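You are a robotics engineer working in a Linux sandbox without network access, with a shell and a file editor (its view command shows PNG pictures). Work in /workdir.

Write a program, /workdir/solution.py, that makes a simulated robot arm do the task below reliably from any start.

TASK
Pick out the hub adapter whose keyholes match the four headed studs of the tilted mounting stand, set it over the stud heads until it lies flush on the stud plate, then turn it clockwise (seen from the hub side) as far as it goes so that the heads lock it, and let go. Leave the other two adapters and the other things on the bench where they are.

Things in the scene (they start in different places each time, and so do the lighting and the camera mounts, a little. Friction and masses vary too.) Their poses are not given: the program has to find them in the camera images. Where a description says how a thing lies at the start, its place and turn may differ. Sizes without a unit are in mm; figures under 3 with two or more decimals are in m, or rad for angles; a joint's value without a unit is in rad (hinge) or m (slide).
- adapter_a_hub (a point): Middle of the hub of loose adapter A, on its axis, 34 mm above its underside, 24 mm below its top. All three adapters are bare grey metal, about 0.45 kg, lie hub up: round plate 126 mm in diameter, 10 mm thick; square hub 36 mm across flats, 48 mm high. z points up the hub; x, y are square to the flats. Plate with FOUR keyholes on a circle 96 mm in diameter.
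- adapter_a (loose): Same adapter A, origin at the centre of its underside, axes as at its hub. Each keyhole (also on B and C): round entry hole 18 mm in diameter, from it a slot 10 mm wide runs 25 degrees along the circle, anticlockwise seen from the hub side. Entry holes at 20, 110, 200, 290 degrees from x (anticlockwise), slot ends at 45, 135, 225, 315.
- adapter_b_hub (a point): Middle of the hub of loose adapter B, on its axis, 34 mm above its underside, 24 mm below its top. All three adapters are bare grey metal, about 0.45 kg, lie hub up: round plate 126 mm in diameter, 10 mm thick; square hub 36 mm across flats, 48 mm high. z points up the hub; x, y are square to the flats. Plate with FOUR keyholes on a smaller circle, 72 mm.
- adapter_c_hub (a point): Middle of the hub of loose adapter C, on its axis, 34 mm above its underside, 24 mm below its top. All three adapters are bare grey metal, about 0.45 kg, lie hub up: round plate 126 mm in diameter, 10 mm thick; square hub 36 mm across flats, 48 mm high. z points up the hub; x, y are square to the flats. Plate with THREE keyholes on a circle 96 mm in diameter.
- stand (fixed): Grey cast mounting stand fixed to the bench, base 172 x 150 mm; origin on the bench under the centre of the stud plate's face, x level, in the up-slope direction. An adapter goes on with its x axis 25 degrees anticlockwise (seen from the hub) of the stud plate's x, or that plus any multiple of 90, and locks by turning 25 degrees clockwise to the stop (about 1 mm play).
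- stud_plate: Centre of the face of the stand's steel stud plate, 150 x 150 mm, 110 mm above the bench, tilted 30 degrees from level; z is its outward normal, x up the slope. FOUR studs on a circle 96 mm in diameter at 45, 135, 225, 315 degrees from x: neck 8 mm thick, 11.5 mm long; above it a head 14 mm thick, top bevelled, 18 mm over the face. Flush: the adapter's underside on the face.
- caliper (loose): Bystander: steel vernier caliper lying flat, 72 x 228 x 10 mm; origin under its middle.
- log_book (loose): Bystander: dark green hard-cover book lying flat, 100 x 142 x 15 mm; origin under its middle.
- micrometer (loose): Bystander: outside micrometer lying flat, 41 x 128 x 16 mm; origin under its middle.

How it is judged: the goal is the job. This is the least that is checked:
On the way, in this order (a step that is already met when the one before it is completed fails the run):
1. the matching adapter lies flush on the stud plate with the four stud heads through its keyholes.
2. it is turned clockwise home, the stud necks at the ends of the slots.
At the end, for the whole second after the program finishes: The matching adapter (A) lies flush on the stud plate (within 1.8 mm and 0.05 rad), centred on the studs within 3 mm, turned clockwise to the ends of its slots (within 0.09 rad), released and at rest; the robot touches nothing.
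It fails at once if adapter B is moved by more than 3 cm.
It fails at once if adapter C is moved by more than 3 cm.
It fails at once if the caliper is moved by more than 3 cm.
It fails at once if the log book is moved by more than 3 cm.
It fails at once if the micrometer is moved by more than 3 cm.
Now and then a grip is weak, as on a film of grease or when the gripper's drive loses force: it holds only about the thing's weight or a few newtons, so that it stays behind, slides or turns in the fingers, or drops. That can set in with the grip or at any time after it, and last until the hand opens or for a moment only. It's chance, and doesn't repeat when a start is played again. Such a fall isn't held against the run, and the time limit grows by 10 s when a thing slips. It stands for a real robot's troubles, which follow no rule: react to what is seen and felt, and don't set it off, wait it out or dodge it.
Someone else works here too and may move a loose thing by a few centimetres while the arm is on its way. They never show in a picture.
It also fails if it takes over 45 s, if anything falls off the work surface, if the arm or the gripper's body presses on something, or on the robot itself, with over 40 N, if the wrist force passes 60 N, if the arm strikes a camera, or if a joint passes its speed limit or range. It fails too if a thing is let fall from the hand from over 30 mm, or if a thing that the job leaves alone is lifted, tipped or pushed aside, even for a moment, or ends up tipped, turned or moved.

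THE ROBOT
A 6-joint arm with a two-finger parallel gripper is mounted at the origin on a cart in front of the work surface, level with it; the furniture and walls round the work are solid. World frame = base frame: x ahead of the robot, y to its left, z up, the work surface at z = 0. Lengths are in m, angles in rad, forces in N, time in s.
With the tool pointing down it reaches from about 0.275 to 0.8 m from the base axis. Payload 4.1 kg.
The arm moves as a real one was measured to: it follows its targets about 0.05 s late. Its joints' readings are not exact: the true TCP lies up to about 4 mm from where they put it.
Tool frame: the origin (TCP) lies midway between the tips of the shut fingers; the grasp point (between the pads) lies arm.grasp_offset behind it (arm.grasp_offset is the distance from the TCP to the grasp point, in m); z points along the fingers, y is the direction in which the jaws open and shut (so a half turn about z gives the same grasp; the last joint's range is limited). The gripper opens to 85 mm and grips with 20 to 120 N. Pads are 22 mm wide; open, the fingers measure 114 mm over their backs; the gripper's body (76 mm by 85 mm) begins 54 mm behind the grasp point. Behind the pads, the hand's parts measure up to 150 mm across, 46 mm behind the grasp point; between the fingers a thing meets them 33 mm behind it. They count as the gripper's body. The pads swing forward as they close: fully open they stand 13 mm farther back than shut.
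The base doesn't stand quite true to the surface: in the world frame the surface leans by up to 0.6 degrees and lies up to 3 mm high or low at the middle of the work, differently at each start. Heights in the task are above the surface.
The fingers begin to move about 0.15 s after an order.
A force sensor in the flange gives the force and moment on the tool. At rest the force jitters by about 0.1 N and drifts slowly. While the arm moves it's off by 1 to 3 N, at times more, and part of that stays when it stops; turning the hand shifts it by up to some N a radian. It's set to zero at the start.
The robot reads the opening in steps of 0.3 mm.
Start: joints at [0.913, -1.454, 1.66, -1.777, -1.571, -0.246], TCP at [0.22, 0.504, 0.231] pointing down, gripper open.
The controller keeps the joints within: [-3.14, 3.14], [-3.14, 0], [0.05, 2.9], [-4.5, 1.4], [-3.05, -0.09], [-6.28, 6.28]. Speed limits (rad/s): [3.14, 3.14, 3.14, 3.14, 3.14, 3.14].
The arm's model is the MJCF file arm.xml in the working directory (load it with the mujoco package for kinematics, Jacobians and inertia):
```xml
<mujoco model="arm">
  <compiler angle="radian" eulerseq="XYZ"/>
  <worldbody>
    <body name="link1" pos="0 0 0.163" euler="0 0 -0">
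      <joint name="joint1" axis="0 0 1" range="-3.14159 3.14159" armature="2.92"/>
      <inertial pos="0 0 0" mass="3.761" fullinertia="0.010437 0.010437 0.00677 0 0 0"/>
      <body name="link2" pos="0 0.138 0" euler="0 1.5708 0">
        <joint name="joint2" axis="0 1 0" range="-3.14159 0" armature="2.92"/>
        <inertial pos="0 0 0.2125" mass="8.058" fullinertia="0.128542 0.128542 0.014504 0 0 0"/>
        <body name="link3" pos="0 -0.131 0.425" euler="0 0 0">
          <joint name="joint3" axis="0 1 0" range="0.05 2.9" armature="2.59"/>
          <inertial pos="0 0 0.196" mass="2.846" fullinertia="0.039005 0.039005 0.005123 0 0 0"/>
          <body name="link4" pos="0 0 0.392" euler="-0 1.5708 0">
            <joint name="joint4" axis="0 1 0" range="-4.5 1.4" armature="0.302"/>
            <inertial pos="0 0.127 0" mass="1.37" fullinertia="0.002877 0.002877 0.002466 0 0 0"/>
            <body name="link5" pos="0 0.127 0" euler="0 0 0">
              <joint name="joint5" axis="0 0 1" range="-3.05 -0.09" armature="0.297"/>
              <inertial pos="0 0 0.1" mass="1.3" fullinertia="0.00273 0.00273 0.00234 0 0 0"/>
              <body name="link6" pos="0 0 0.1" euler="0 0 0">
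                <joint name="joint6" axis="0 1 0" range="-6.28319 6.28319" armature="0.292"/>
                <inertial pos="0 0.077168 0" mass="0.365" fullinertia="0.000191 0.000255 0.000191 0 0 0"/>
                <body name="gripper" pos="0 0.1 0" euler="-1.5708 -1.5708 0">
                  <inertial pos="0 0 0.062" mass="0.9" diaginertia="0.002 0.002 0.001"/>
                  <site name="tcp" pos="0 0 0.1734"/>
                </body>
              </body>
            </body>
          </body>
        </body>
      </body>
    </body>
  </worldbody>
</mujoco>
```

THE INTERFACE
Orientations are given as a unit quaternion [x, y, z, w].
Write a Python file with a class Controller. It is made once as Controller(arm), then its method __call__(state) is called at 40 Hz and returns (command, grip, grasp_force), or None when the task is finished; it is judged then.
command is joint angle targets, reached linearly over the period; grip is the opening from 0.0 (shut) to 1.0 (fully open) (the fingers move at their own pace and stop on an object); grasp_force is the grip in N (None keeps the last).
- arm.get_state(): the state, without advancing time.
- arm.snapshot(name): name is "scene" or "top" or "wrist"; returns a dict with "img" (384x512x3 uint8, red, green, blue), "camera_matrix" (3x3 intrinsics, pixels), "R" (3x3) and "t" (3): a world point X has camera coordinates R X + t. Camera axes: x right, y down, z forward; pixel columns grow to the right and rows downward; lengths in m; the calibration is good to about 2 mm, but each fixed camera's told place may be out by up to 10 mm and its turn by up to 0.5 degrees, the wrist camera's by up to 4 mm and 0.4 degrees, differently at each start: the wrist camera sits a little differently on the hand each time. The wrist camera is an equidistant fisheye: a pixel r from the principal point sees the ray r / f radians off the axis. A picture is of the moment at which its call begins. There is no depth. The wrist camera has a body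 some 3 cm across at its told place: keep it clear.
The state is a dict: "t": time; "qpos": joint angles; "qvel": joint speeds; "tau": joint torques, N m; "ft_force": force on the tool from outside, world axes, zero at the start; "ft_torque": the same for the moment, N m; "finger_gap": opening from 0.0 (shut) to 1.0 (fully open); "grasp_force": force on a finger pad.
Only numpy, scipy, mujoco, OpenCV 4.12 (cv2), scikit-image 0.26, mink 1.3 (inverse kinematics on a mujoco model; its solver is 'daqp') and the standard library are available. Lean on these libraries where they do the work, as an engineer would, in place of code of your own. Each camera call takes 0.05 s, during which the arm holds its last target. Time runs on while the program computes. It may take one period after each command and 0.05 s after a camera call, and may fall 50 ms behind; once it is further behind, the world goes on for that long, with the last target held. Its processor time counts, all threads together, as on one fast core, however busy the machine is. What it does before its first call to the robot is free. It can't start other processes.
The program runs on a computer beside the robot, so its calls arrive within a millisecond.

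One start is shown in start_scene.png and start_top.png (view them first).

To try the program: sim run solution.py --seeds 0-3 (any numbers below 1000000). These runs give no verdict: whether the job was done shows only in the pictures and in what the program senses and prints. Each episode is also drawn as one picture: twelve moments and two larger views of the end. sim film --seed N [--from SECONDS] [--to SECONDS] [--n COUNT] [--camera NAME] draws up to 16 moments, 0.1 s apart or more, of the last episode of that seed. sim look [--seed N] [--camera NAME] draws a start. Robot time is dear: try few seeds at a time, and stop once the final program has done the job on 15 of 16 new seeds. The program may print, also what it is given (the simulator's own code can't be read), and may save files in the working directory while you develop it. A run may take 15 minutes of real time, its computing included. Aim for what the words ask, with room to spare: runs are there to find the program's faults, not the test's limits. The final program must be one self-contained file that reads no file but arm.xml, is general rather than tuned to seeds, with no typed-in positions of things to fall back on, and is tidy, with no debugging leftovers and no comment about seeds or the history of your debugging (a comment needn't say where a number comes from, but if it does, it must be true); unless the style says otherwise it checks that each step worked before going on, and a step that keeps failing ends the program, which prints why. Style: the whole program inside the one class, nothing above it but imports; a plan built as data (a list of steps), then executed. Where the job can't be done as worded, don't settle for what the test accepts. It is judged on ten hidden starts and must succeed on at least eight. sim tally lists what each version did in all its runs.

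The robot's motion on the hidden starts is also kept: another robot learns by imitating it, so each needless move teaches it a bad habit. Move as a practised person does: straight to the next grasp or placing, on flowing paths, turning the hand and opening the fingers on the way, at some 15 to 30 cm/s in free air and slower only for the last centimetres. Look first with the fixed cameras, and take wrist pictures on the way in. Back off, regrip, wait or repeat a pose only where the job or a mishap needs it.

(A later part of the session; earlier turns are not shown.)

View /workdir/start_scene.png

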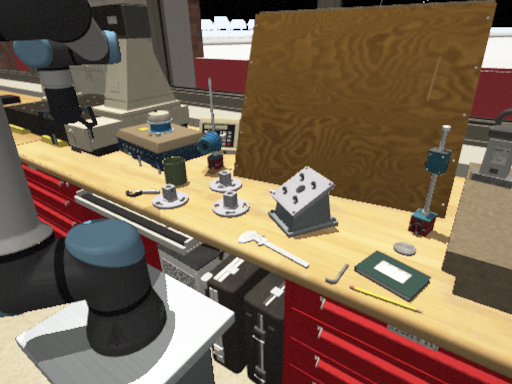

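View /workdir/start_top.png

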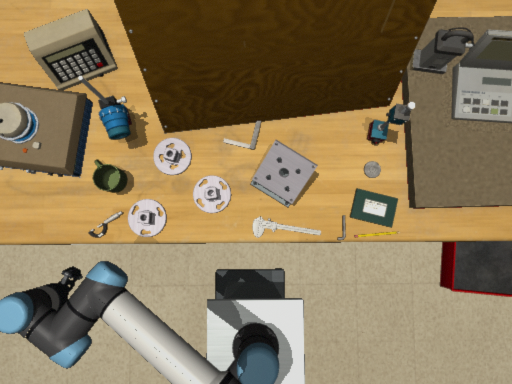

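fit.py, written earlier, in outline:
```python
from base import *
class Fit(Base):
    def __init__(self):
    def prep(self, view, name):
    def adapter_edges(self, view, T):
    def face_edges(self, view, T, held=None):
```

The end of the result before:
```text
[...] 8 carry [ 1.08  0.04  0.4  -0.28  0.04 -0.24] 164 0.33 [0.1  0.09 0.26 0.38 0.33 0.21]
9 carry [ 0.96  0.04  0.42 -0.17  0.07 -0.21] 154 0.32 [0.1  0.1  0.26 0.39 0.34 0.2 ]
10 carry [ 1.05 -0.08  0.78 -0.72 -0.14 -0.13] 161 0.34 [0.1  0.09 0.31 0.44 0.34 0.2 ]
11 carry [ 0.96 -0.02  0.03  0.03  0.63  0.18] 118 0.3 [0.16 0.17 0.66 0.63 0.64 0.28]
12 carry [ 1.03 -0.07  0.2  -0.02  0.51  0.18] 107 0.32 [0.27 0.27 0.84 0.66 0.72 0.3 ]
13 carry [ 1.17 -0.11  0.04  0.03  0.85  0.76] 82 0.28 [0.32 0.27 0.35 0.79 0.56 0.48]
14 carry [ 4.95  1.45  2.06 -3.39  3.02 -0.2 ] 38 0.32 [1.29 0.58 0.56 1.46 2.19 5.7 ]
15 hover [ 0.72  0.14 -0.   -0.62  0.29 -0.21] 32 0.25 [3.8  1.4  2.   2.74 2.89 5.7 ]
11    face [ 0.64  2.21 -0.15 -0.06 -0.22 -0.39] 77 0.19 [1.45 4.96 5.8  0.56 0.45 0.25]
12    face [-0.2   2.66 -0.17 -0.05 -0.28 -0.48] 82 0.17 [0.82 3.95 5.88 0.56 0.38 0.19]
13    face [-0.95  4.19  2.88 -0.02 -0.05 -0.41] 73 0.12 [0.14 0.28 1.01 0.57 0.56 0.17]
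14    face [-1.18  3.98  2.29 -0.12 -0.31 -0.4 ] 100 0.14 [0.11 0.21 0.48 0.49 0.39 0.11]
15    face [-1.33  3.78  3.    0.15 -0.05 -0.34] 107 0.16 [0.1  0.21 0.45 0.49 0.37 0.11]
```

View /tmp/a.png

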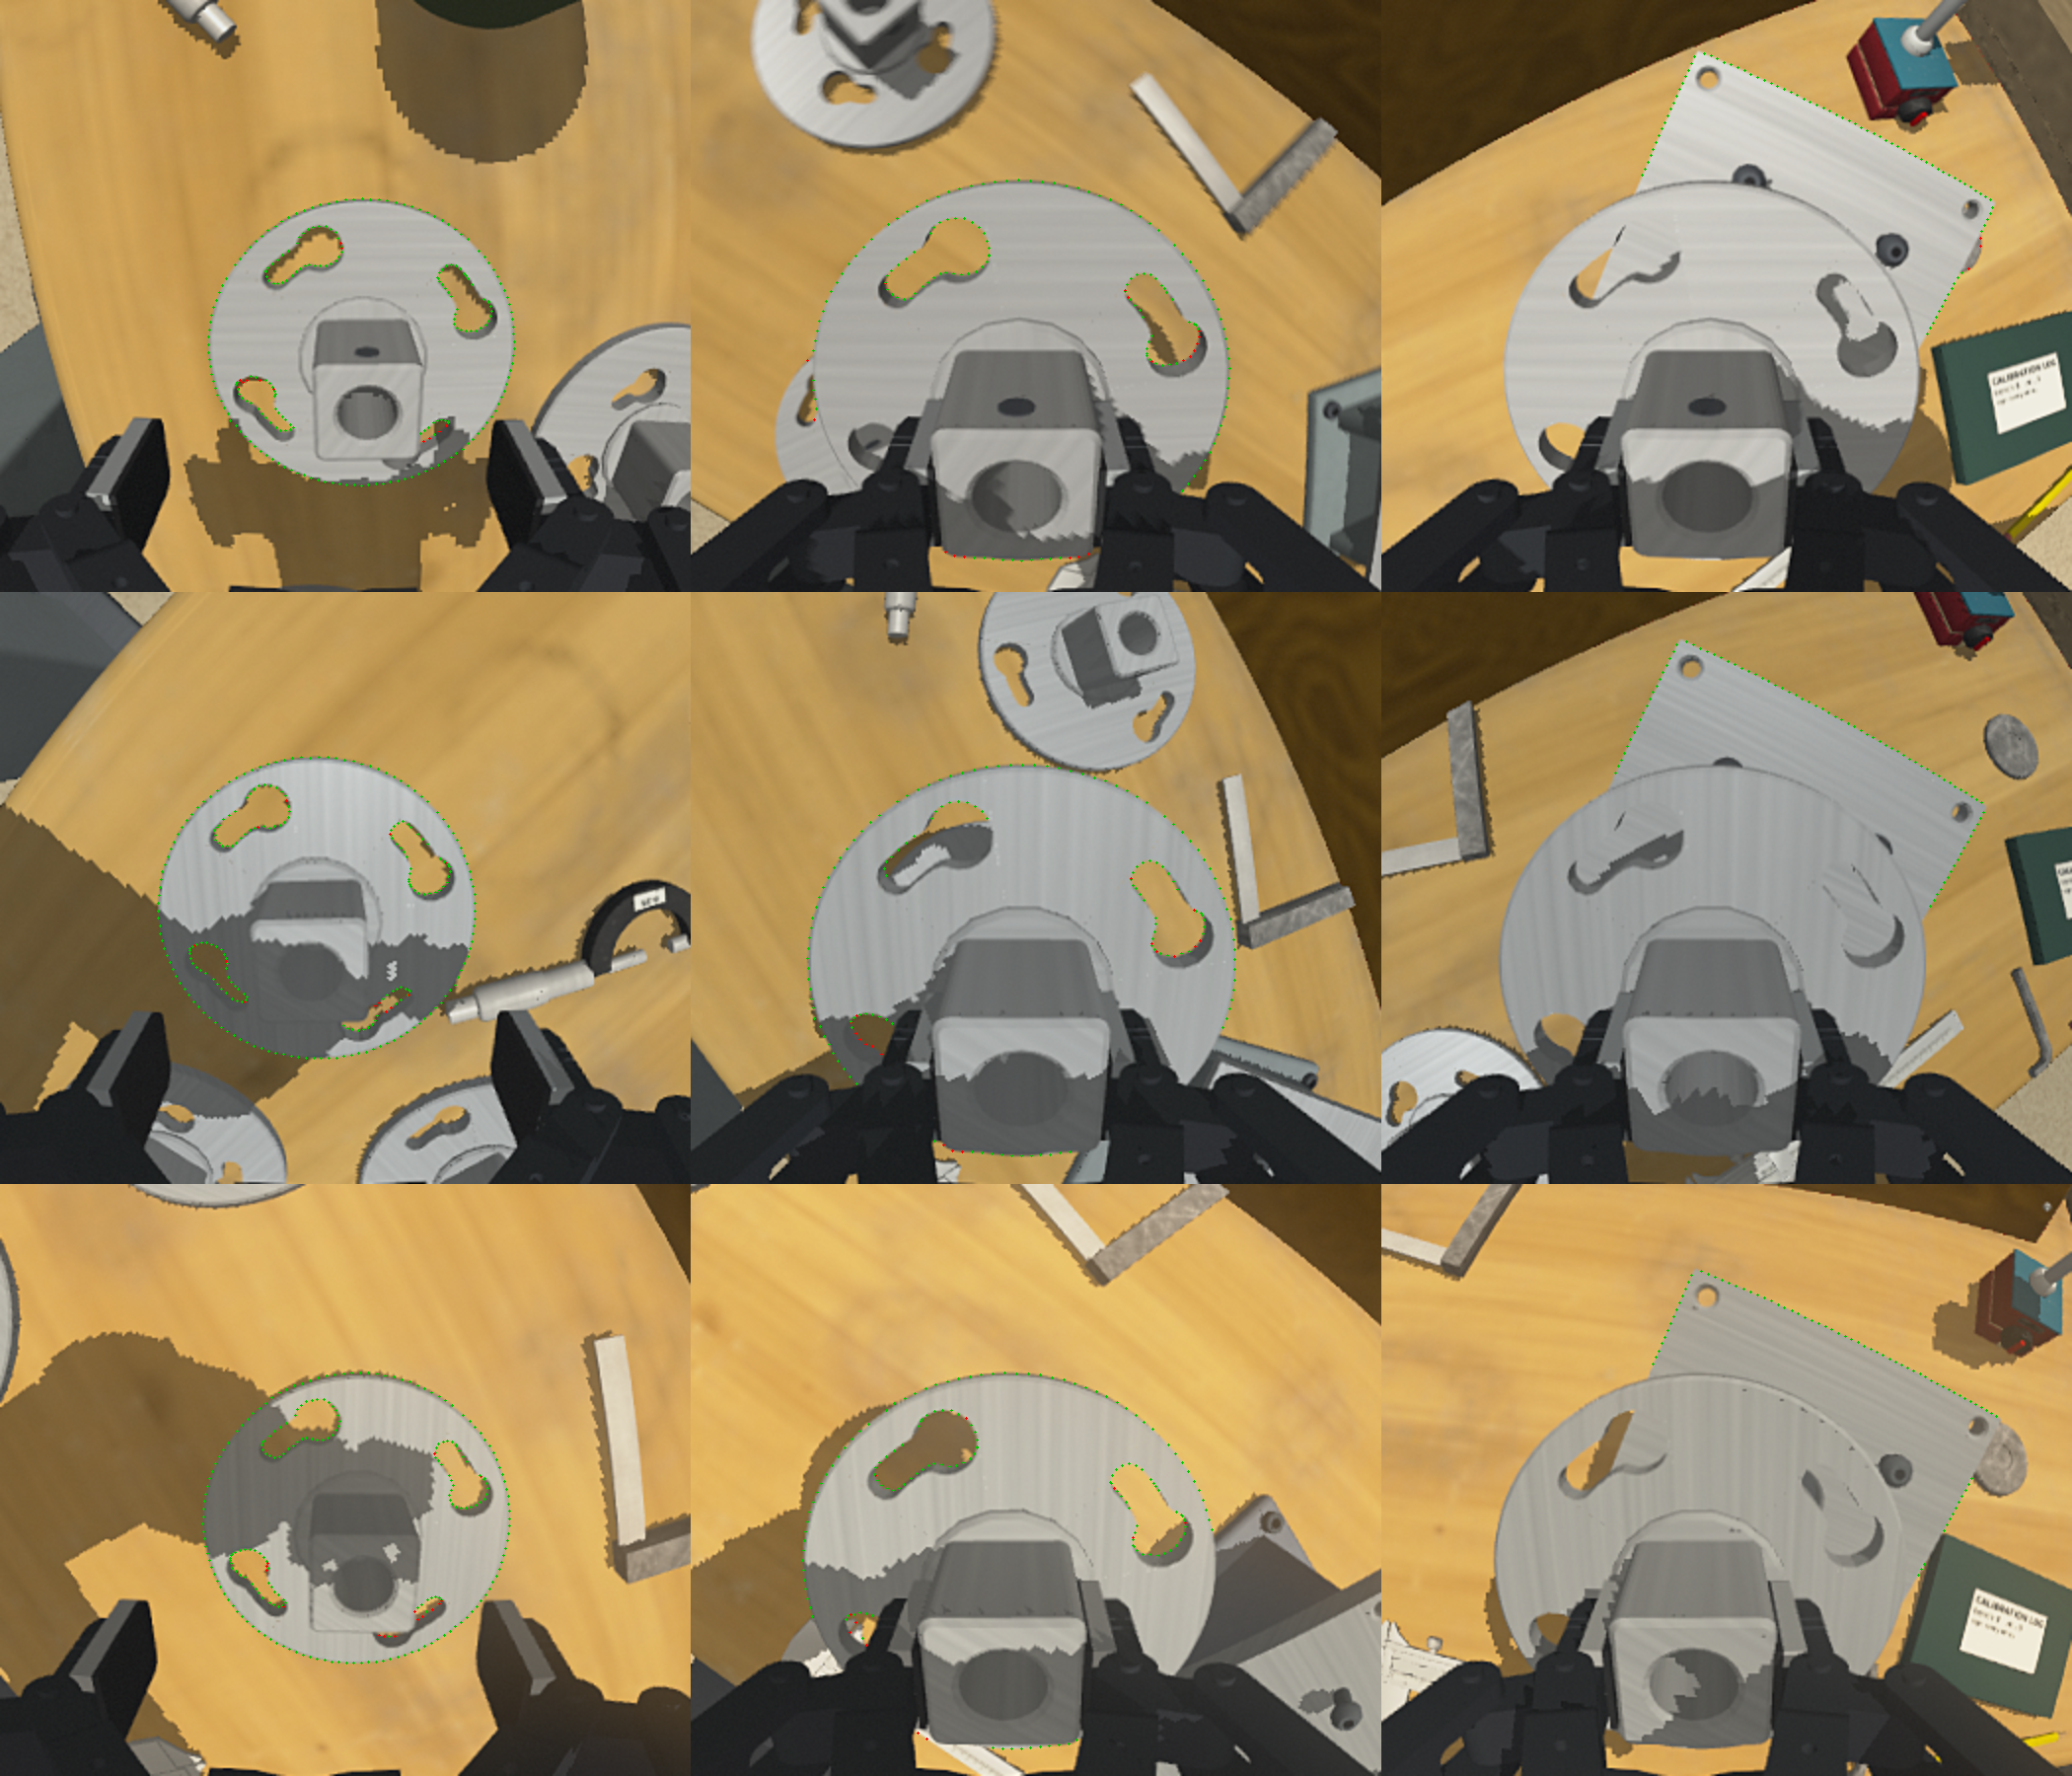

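```bash
cd /workdir; cat > t4.py <<'E'
import pickle,glob,time,sys
from fit import *
np.set_printoptions(suppress=True,precision=2,linewidth=170)
class F2(Fit):
    ch=0;grow=0;hub=False
    def adapter_edges(self, view, T):
        X, N = self.adapter_outline
        idx=np.arange(len(X))
        eye = self.apply(np.linalg.inv(T), view["eye"])
        away = ((eye - X) * N).sum(1) < 0
        X=X + np.outer(np.where(away,self.PLATE_T-self.ch*(idx<120),0), [0, 0, 1])+self.grow*N
        keep=np.ones(len(X),bool)
        for z in (.02,.03,.04,.05,.058):
            hit=eye+(X-eye)*((z-eye[2])/(X[:,2:]-eye[2]))
            keep&=np.abs(hit[:,:2]).max(1)>.021
        self.idx=idx[keep];self.away=away[keep]
        return X[keep],N[keep]
b=F2()
def sh(T): return np.r_[T[:3,3]*1e3,np.degrees(Rotation.from_matrix(T[:3,:3]).as_rotvec())]
G=b.pose([0,0,.022],[np.pi,0,0])
E=[pickle.load(open(f,'rb')) for f in sorted(glob.glob('data/e*'))]
for pics,_,_ in E:
    for p in pics: b.prep(p[1],'wrist')
for b.usesat,b.ch in((0,0),(0,.0008),(1,0)):
  print('==',b.usesat,b.ch);rr=[]
  for pics,log,info in E:
    A=info['A'];H=np.linalg.inv(G)
    for i in (3,5,7,9):
        tag,v,T,st=pics[i];P=A if i<6 else T@H
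        R,n=b.fit(v,P,b.adapter_edges,[.01,.01,.01,.1,.1,.1])
        g=b.dbg[2];r=b.dbg[3]
        print(i,sh(np.linalg.inv(P)@R),n,r[g].std().round(2),np.array([r[g&m].mean() if (g&m).any() else 9 for m in ((b.idx<120)&b.away,(b.idx<120)&~b.away,(b.idx>=120)&b.away,(b.idx>=120)&~b.away)]))
        if i==7 and pics is E[0][0]: print([(int(a),round(float(x),1)) for a,x in zip(b.idx[g],r[g])])
E
python t4.py
```

```text
== 0 0
3 [ 0.85  0.14  1.51 -0.37 -1.37  0.65] 229 0.31 [-0.08  0.01  0.13 -0.17]
5 [ 0.79  0.77  1.42 -0.53 -1.43  0.74] 172 0.36 [-0.15  0.06  0.09 -0.17]
7 [ 0.71 -0.38  0.82 -0.21 -1.43  0.4 ] 156 0.34 [-0.04 -0.02  0.05 -0.15]
[(0, -0.0), (1, -0.1), (2, -0.1), (3, -0.1), (4, -0.0), (5, -0.1), (6, -0.0), (7, -0.1), (8, -0.0), (9, 0.2), (10, 0.1), (11, 0.2), (12, 0.2), (13, 0.5), (14, 0.5), (15, 0.3), (16, 0.3), (17, 0.3), (18, 0.0), (19, 0.1), (20, 0.0), (21, 0.0), (22, -0.1), (23, -0.0), (24, -0.1), (25, -0.1), (26, -0.3), (27, -0.4), (28, -0.3), (29, -0.2), (30, -0.2), (31, -0.2), (32, -0.1), (33, -0.2), (34, -0.2), (35, -0.1), (36, -0.3), (37, -0.2), (38, -0.1), (39, -0.1), (40, -0.1), (79, 0.1), (80, -0.1), (81, -0.1), (82, -0.1), (83, -0.0), (84, -0.0), (85, -0.2), (86, -0.1), (87, 0.1), (88, -0.1), (89, -0.3), (90, -0.1), (91, -0.4), (92, -0.2), (93, -0.1), (94, -0.0), (95, -0.2), (96, -0.2), (97, -0.2), (98, -0.2), (99, 0.1), (100, 0.2), (101, -0.1), (102, 0.2), (103, 0.1), (104, 0.2), (105, 0.3), (106, 0.4), (107, 0.2), (108, 0.2), (109, -0.0), (110, -0.1), (111, 0.0), (112, -0.1), (113, -0.1), (114, -0.3), (115, -0.1), (116, -0.0), (117, 0.0), (118, -0.1), (119, -0.1), (120, -0.8), (121, -0.2), (122, -0.3), (123, -0.2), (124, -0.3), (125, -0.1), (126, -0.1), (127, 1.0), (128, 0.9), (129, 0.7), (130, 0.8), (131, 0.1), (132, -0.3), (133, -0.5), (134, -0.6), (135, -0.5), (136, -0.6), (137, -0.5), (138, -0.0), (139, 0.1), (140, 0.1), (142, -0.3), (143, -0.6), (144, -0.3), (145, -0.1), (146, 0.1), (147, 0.1), (148, -0.3), (149, 0.1), (150, -0.1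), (151, -0.0), (152, 0.1), (153, 0.2), (154, -0.6), (155, -0.4), (156, -0.3), (157, -0.5), (164, 0.5), (165, 0.6), (166, 0.5), (167, 0.4), (168, 0.3), (169, 0.2), (170, 0.9), (234, -0.4), (235, 0.3), (236, 0.1), (237, 0.1), (239, 0.6), (240, -0.5), (241, -0.9), (242, -1.0), (243, -0.9), (244, -0.8), (245, -0.8), (250, -0.5), (251, 0.6), (253, -0.0), (254, -0.0), (255, -0.1), (256, -0.1), (257, 0.1), (258, 0.1), (259, 0.3), (260, 0.4), (261, 0.4), (264, -0.3), (265, 0.1), (266, 0.0), (267, 0.2), (268, -0.3), (269, 0.3), (270, 0.3), (271, -0.4)]
9 [ 0.68 -0.37  0.95 -0.14 -1.18  0.35] 136 0.29 [-0.05 -0.04 -0.05 -0.12]
3 [ 2.74 -0.91  5.72 -0.18 -0.77 -0.42] 236 0.35 [-0.09  0.09  0.31 -0.12]
5 [ 3.2  -1.17  5.58 -0.05 -0.88 -0.49] 170 0.34 [-0.14  0.08  0.18 -0.03]
7 [ 3.2  -0.76  5.12 -0.01 -1.04 -0.21] 157 0.32 [-0.08  0.    0.15 -0.08]
9 [ 3.08 -0.83  5.51  0.19 -0.07 -0.34] 139 0.36 [-0.23  0.02  0.06 -0.4 ]
3 [-1.52 -0.3   0.57  0.41 -0.32 -0.68] 230 0.32 [-0.08  0.16  0.19 -0.11]
5 [-1.53  0.05  0.53  0.33 -0.46 -0.71] 173 0.36 [-0.2   0.13  0.15 -0.2 ]
7 [-1.84  3.34 -0.15  0.1  -0.8   0.42] 155 0.34 [-0.06  0.02 -0.01 -0.22]
9 [-1.94  3.21  0.89 -0.52  0.71  0.5 ] 137 0.28 [-0.12  0.01 -0.04 -0.06]
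3 [ 0.62  0.82  0.5  -0.53  0.22 -0.33] 253 0.35 [-0.06  9.    0.32 -0.08]
5 [ 1.06  0.42  0.9  -0.27 -0.12 -0.47] 179 0.38 [-0.16  0.02  0.19 -0.18]
7 [ 1.17  0.04  0.39 -0.28 -0.72 -0.25] 152 0.35 [-0.1   0.19  0.03 -0.19]
9 [ 1.    0.03  0.36 -0.21 -0.26 -0.2 ] 139 0.31 [-0.02 -0.11  0.08 -0.04]
== 0 0.0008
3 [ 0.85  0.11  1.96 -0.4  -0.93  0.73] 232 0.25 [-0.03 -0.01  0.08 -0.06]
5 [ 0.79  0.77  1.85 -0.6  -0.93  0.7 ] 181 0.31 [-0.07  0.02  0.   -0.22]
7 [ 0.72 -0.35  1.49 -0.31 -0.85  0.31] 162 0.28 [-0.04 -0.04  0.02 -0.17]
[(0, -0.1), (1, -0.2), (2, -0.1), (3, -0.1), (4, -0.1), (5, -0.2), (6, -0.0), (7, -0.1), (8, -0.1), (9, 0.2), (10, 0.1), (11, 0.1), (12, 0.1), (13, 0.3), (14, 0.2), (15, 0.1), (16, 0.2), (17, 0.3), (18, 0.0), (19, -0.1), (20, 0.1), (21, 0.1), (22, -0.2), (23, -0.0), (24, -0.0), (25, 0.0), (26, -0.2), (27, -0.3), (28, -0.2), (29, -0.2), (30, -0.2), (31, -0.2), (32, -0.0), (33, -0.2), (34, -0.1), (35, -0.0), (36, -0.2), (37, -0.2), (38, -0.0), (39, -0.1), (40, -0.1), (79, -0.1), (80, -0.2), (81, -0.2), (82, -0.1), (83, -0.1), (84, -0.0), (85, -0.2), (86, -0.0), (87, 0.1), (88, -0.0), (89, -0.2), (90, -0.1), (91, -0.3), (92, -0.1), (93, 0.0), (94, 0.1), (95, -0.1), (96, -0.1), (97, -0.0), (98, -0.2), (99, 0.3), (100, 0.3), (101, -0.1), (102, 0.0), (103, 0.1), (104, 0.3), (105, 0.2), (106, 0.2), (107, 0.1), (108, 0.2), (109, 0.0), (110, -0.1), (111, 0.1), (112, -0.0), (113, -0.2), (114, -0.3), (115, -0.1), (116, -0.1), (117, 0.0), (118, -0.2), (119, -0.2), (120, -0.7), (121, -0.2), (122, -0.2), (123, -0.1), (124, -0.2), (125, -0.0), (126, -0.0), (128, 0.8), (129, 0.7), (130, 0.9), (131, 0.2), (132, -0.1), (133, -0.3), (134, -0.4), (135, -0.3), (136, -0.4), (137, -0.2), (138, 0.1), (139, 0.1), (140, 0.1), (142, -0.2), (143, -0.6), (144, -0.2), (145, 0.0), (146, 0.2), (147, 0.2), (148, -0.3), (149, 0.1), (150, -0.1), (151, -0.0), (152, 0.1), (153, 0.2), (154, -0.4), (155, -0.2), (156, -0.1), (157, -0.3), (163, 0.9), (164, 0.0), (165, 0.2), (166,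 0.2), (167, 0.1), (168, 0.1), (169, 0.1), (173, -0.7), (174, -0.8), (176, -0.9), (178, -0.8), (234, -0.7), (235, 0.1), (236, -0.1), (237, 0.1), (239, 0.4), (240, -0.3), (241, -0.3), (242, -0.4), (243, -0.4), (244, 0.5), (245, -0.3), (246, -0.6), (248, -0.8), (249, -0.9), (250, -0.2), (251, 0.3), (253, -0.0), (254, -0.3), (255, -0.0), (256, 0.0), (257, 0.1), (258, -0.1), (259, 0.1), (260, 0.3), (261, 0.3), (264, -0.2), (265, 0.2), (266, 0.1), (267, 0.2), (268, -0.1), (269, 0.2), (270, 0.2), (271, -0.4)]
9 [ 0.69 -0.36  1.53 -0.33 -0.72  0.35] 142 0.26 [-0.03 -0.07 -0.04 -0.15]
3 [ 2.75 -0.93  6.2  -0.13 -0.31 -0.39] 238 0.28 [-0.05  0.05  0.23 -0.02]
5 [ 3.21 -1.19  6.02 -0.04 -0.34 -0.5 ] 179 0.32 [-0.04  0.02  0.14 -0.11]
7 [ 3.21 -0.75  5.72  0.05 -0.4  -0.28] 163 0.29 [-0.03 -0.06  0.14 -0.09]
9 [ 3.12 -0.81  5.92  0.21  0.09 -0.36] 141 0.28 [-0.13 -0.02  0.04 -0.21]
3 [-1.51 -0.32  1.05  0.19  0.05 -0.69] 233 0.28 [-0.04  0.15  0.13 -0.02]
5 [-1.52  0.01  0.98  0.1  -0.04 -0.73] 186 0.31 [-0.1   0.1   0.06 -0.25]
7 [-1.82  3.36  0.57  0.03 -0.14  0.33] 160 0.27 [-0.06 -0.01  0.02 -0.16]
9 [-1.89  3.26  1.09 -0.31  0.67  0.42] 138 0.26 [-0.02 -0.04 -0.05 -0.01]
3 [ 0.66  0.85  1.05 -0.7   0.74 -0.32] 255 0.29 [-0.05  9.    0.24  0.  ]
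5 [ 1.09  0.41  1.33 -0.59  0.21 -0.45] 184 0.29 [-0.05 -0.01  0.1  -0.11]
7 [ 1.17  0.07  1.07 -0.41 -0.03 -0.37] 158 0.3 [-0.07  0.15  0.04 -0.12]
9 [ 1.02  0.06  1.08 -0.37  0.24 -0.32] 151 0.3 [-0.02 -0.12  0.02 -0.2 ]
== 1 0
3 [ 0.82  0.15  1.62 -0.35 -1.54  0.69] 234 0.32 [-0.1   0.03  0.17 -0.19]
5 [ 0.76  0.79  1.5  -0.57 -1.48  0.73] 175 0.39 [-0.16  0.07  0.15 -0.18]
7 [ 0.73 -0.37  0.86 -0.33 -1.78  0.44] 157 0.36 [-0.03 -0.02  0.04 -0.15]
[(0, -0.1), (1, -0.1), (2, -0.2), (3, -0.1), (4, -0.1), (5, -0.1), (6, -0.2), (7, -0.2), (8, 0.0), (9, 0.1), (10, 0.1), (11, 0.1), (12, 0.4), (13, 0.6), (14, 0.4), (15, 0.4), (16, 0.4), (17, 0.3), (18, -0.0), (19, 0.1), (20, -0.0), (21, 0.0), (22, -0.0), (23, -0.1), (24, -0.2), (25, -0.1), (26, -0.3), (27, -0.4), (28, -0.4), (29, -0.2), (30, -0.1), (31, -0.2), (32, -0.2), (33, -0.2), (34, -0.2), (35, -0.0), (36, -0.2), (37, -0.1), (38, 0.0), (39, 0.1), (40, 0.0), (79, 0.0), (80, -0.1), (81, -0.1), (82, -0.0), (83, -0.1), (84, -0.0), (85, -0.2), (86, -0.0), (87, 0.0), (88, -0.1), (89, -0.3), (90, -0.2), (91, -0.4), (92, -0.2), (93, -0.1), (94, -0.1), (95, -0.3), (96, -0.1), (97, -0.3), (98, -0.1), (99, 0.1), (100, 0.2), (101, 0.1), (102, 0.3), (103, 0.3), (104, 0.3), (105, 0.4), (106, 0.5), (107, 0.2), (108, 0.2), (109, 0.0), (110, -0.1), (111, 0.0), (112, -0.1), (113, -0.1), (114, -0.3), (115, -0.1), (116, -0.0), (117, 0.0), (118, -0.1), (119, -0.3), (120, -0.5), (121, -0.2), (122, -0.2), (123, -0.2), (124, -0.3), (125, -0.2), (126, -0.2), (127, 1.0), (128, 0.7), (129, 0.6), (130, 0.6), (131, 0.1), (132, -0.4), (133, -0.8), (134, -0.8), (135, -0.7), (136, -0.8), (137, -0.6), (138, -0.1), (139, -0.0), (140, -0.2), (142, -0.3), (143, -0.7), (144, -0.2), (145, 0.1), (146, 0.3), (147, 0.3), (148, -0.1), (149, 0.1), (150, 0.0), (151, 0.0), (152, 0.2), (153, 0.3), (154, -0.5), (155, -0.4), (156, -0.3), (157, -0.4), (164, 0.5), (165, 0.8), (166, 0.7), (167, 0.7), (168, 0.3), (169, 0.2), (170, 0.5), (234, -0.3), (235, 0.3), (236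, 0.2), (237, 0.2), (239, 0.7), (240, -0.5), (241, -0.8), (242, -0.9), (243, -0.9), (244, -0.8), (245, -0.6), (246, -1.0), (250, -0.8), (251, 0.7), (253, -0.1), (254, -0.2), (255, -0.2), (256, -0.1), (257, 0.0), (258, 0.2), (259, 0.3), (260, 0.5), (261, 0.8), (264, -0.1), (265, 0.1), (266, 0.0), (267, 0.3), (268, -0.2), (269, 0.3), (270, 0.2), (271, -0.2)]
9 [ 0.65 -0.35  1.06 -0.03 -1.25  0.35] 137 0.32 [-0.04 -0.05 -0.03 -0.16]
3 [ 2.71 -0.91  5.79 -0.24 -0.82 -0.42] 239 0.32 [-0.11  0.08  0.22 -0.17]
5 [ 3.18 -1.17  5.69 -0.09 -0.93 -0.48] 173 0.34 [-0.16  0.07  0.13 -0.11]
7 [ 3.19 -0.76  5.15  0.01 -1.01 -0.29] 157 0.33 [-0.07 -0.04  0.17 -0.12]
9 [ 3.09 -0.85  5.34  0.03 -0.33 -0.32] 135 0.37 [-0.17 -0.01  0.11 -0.4 ]
3 [-1.62 -0.28  0.63  0.19 -0.58 -0.79] 234 0.33 [-0.09 -0.04  0.15 -0.23]
5 [-1.6   0.05  0.5   0.25 -0.55 -0.7 ] 172 0.34 [-0.16 -0.01  0.09 -0.21]
7 [-1.87  3.35 -0.16  0.06 -0.78  0.46] 154 0.33 [-0.04 -0.03  0.   -0.14]
9 [-1.95  3.22  0.92 -0.54  0.6   0.51] 137 0.28 [-0.06 -0.07  0.01 -0.04]
3 [ 0.65  0.83  0.83 -0.69 -0.28 -0.37] 250 0.32 [-0.1   9.    0.28 -0.2 ]
5 [ 1.08  0.41  0.98 -0.62 -0.32 -0.45] 176 0.36 [-0.15 -0.06  0.15 -0.15]
7 [ 1.16  0.05  0.44 -0.32 -0.75 -0.32] 158 0.35 [-0.11  0.04  0.11 -0.26]
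9 [ 1.    0.04  0.39 -0.34 -0.45 -0.21] 138 0.33 [-0.02 -0.13  0.14 -0.04]
```

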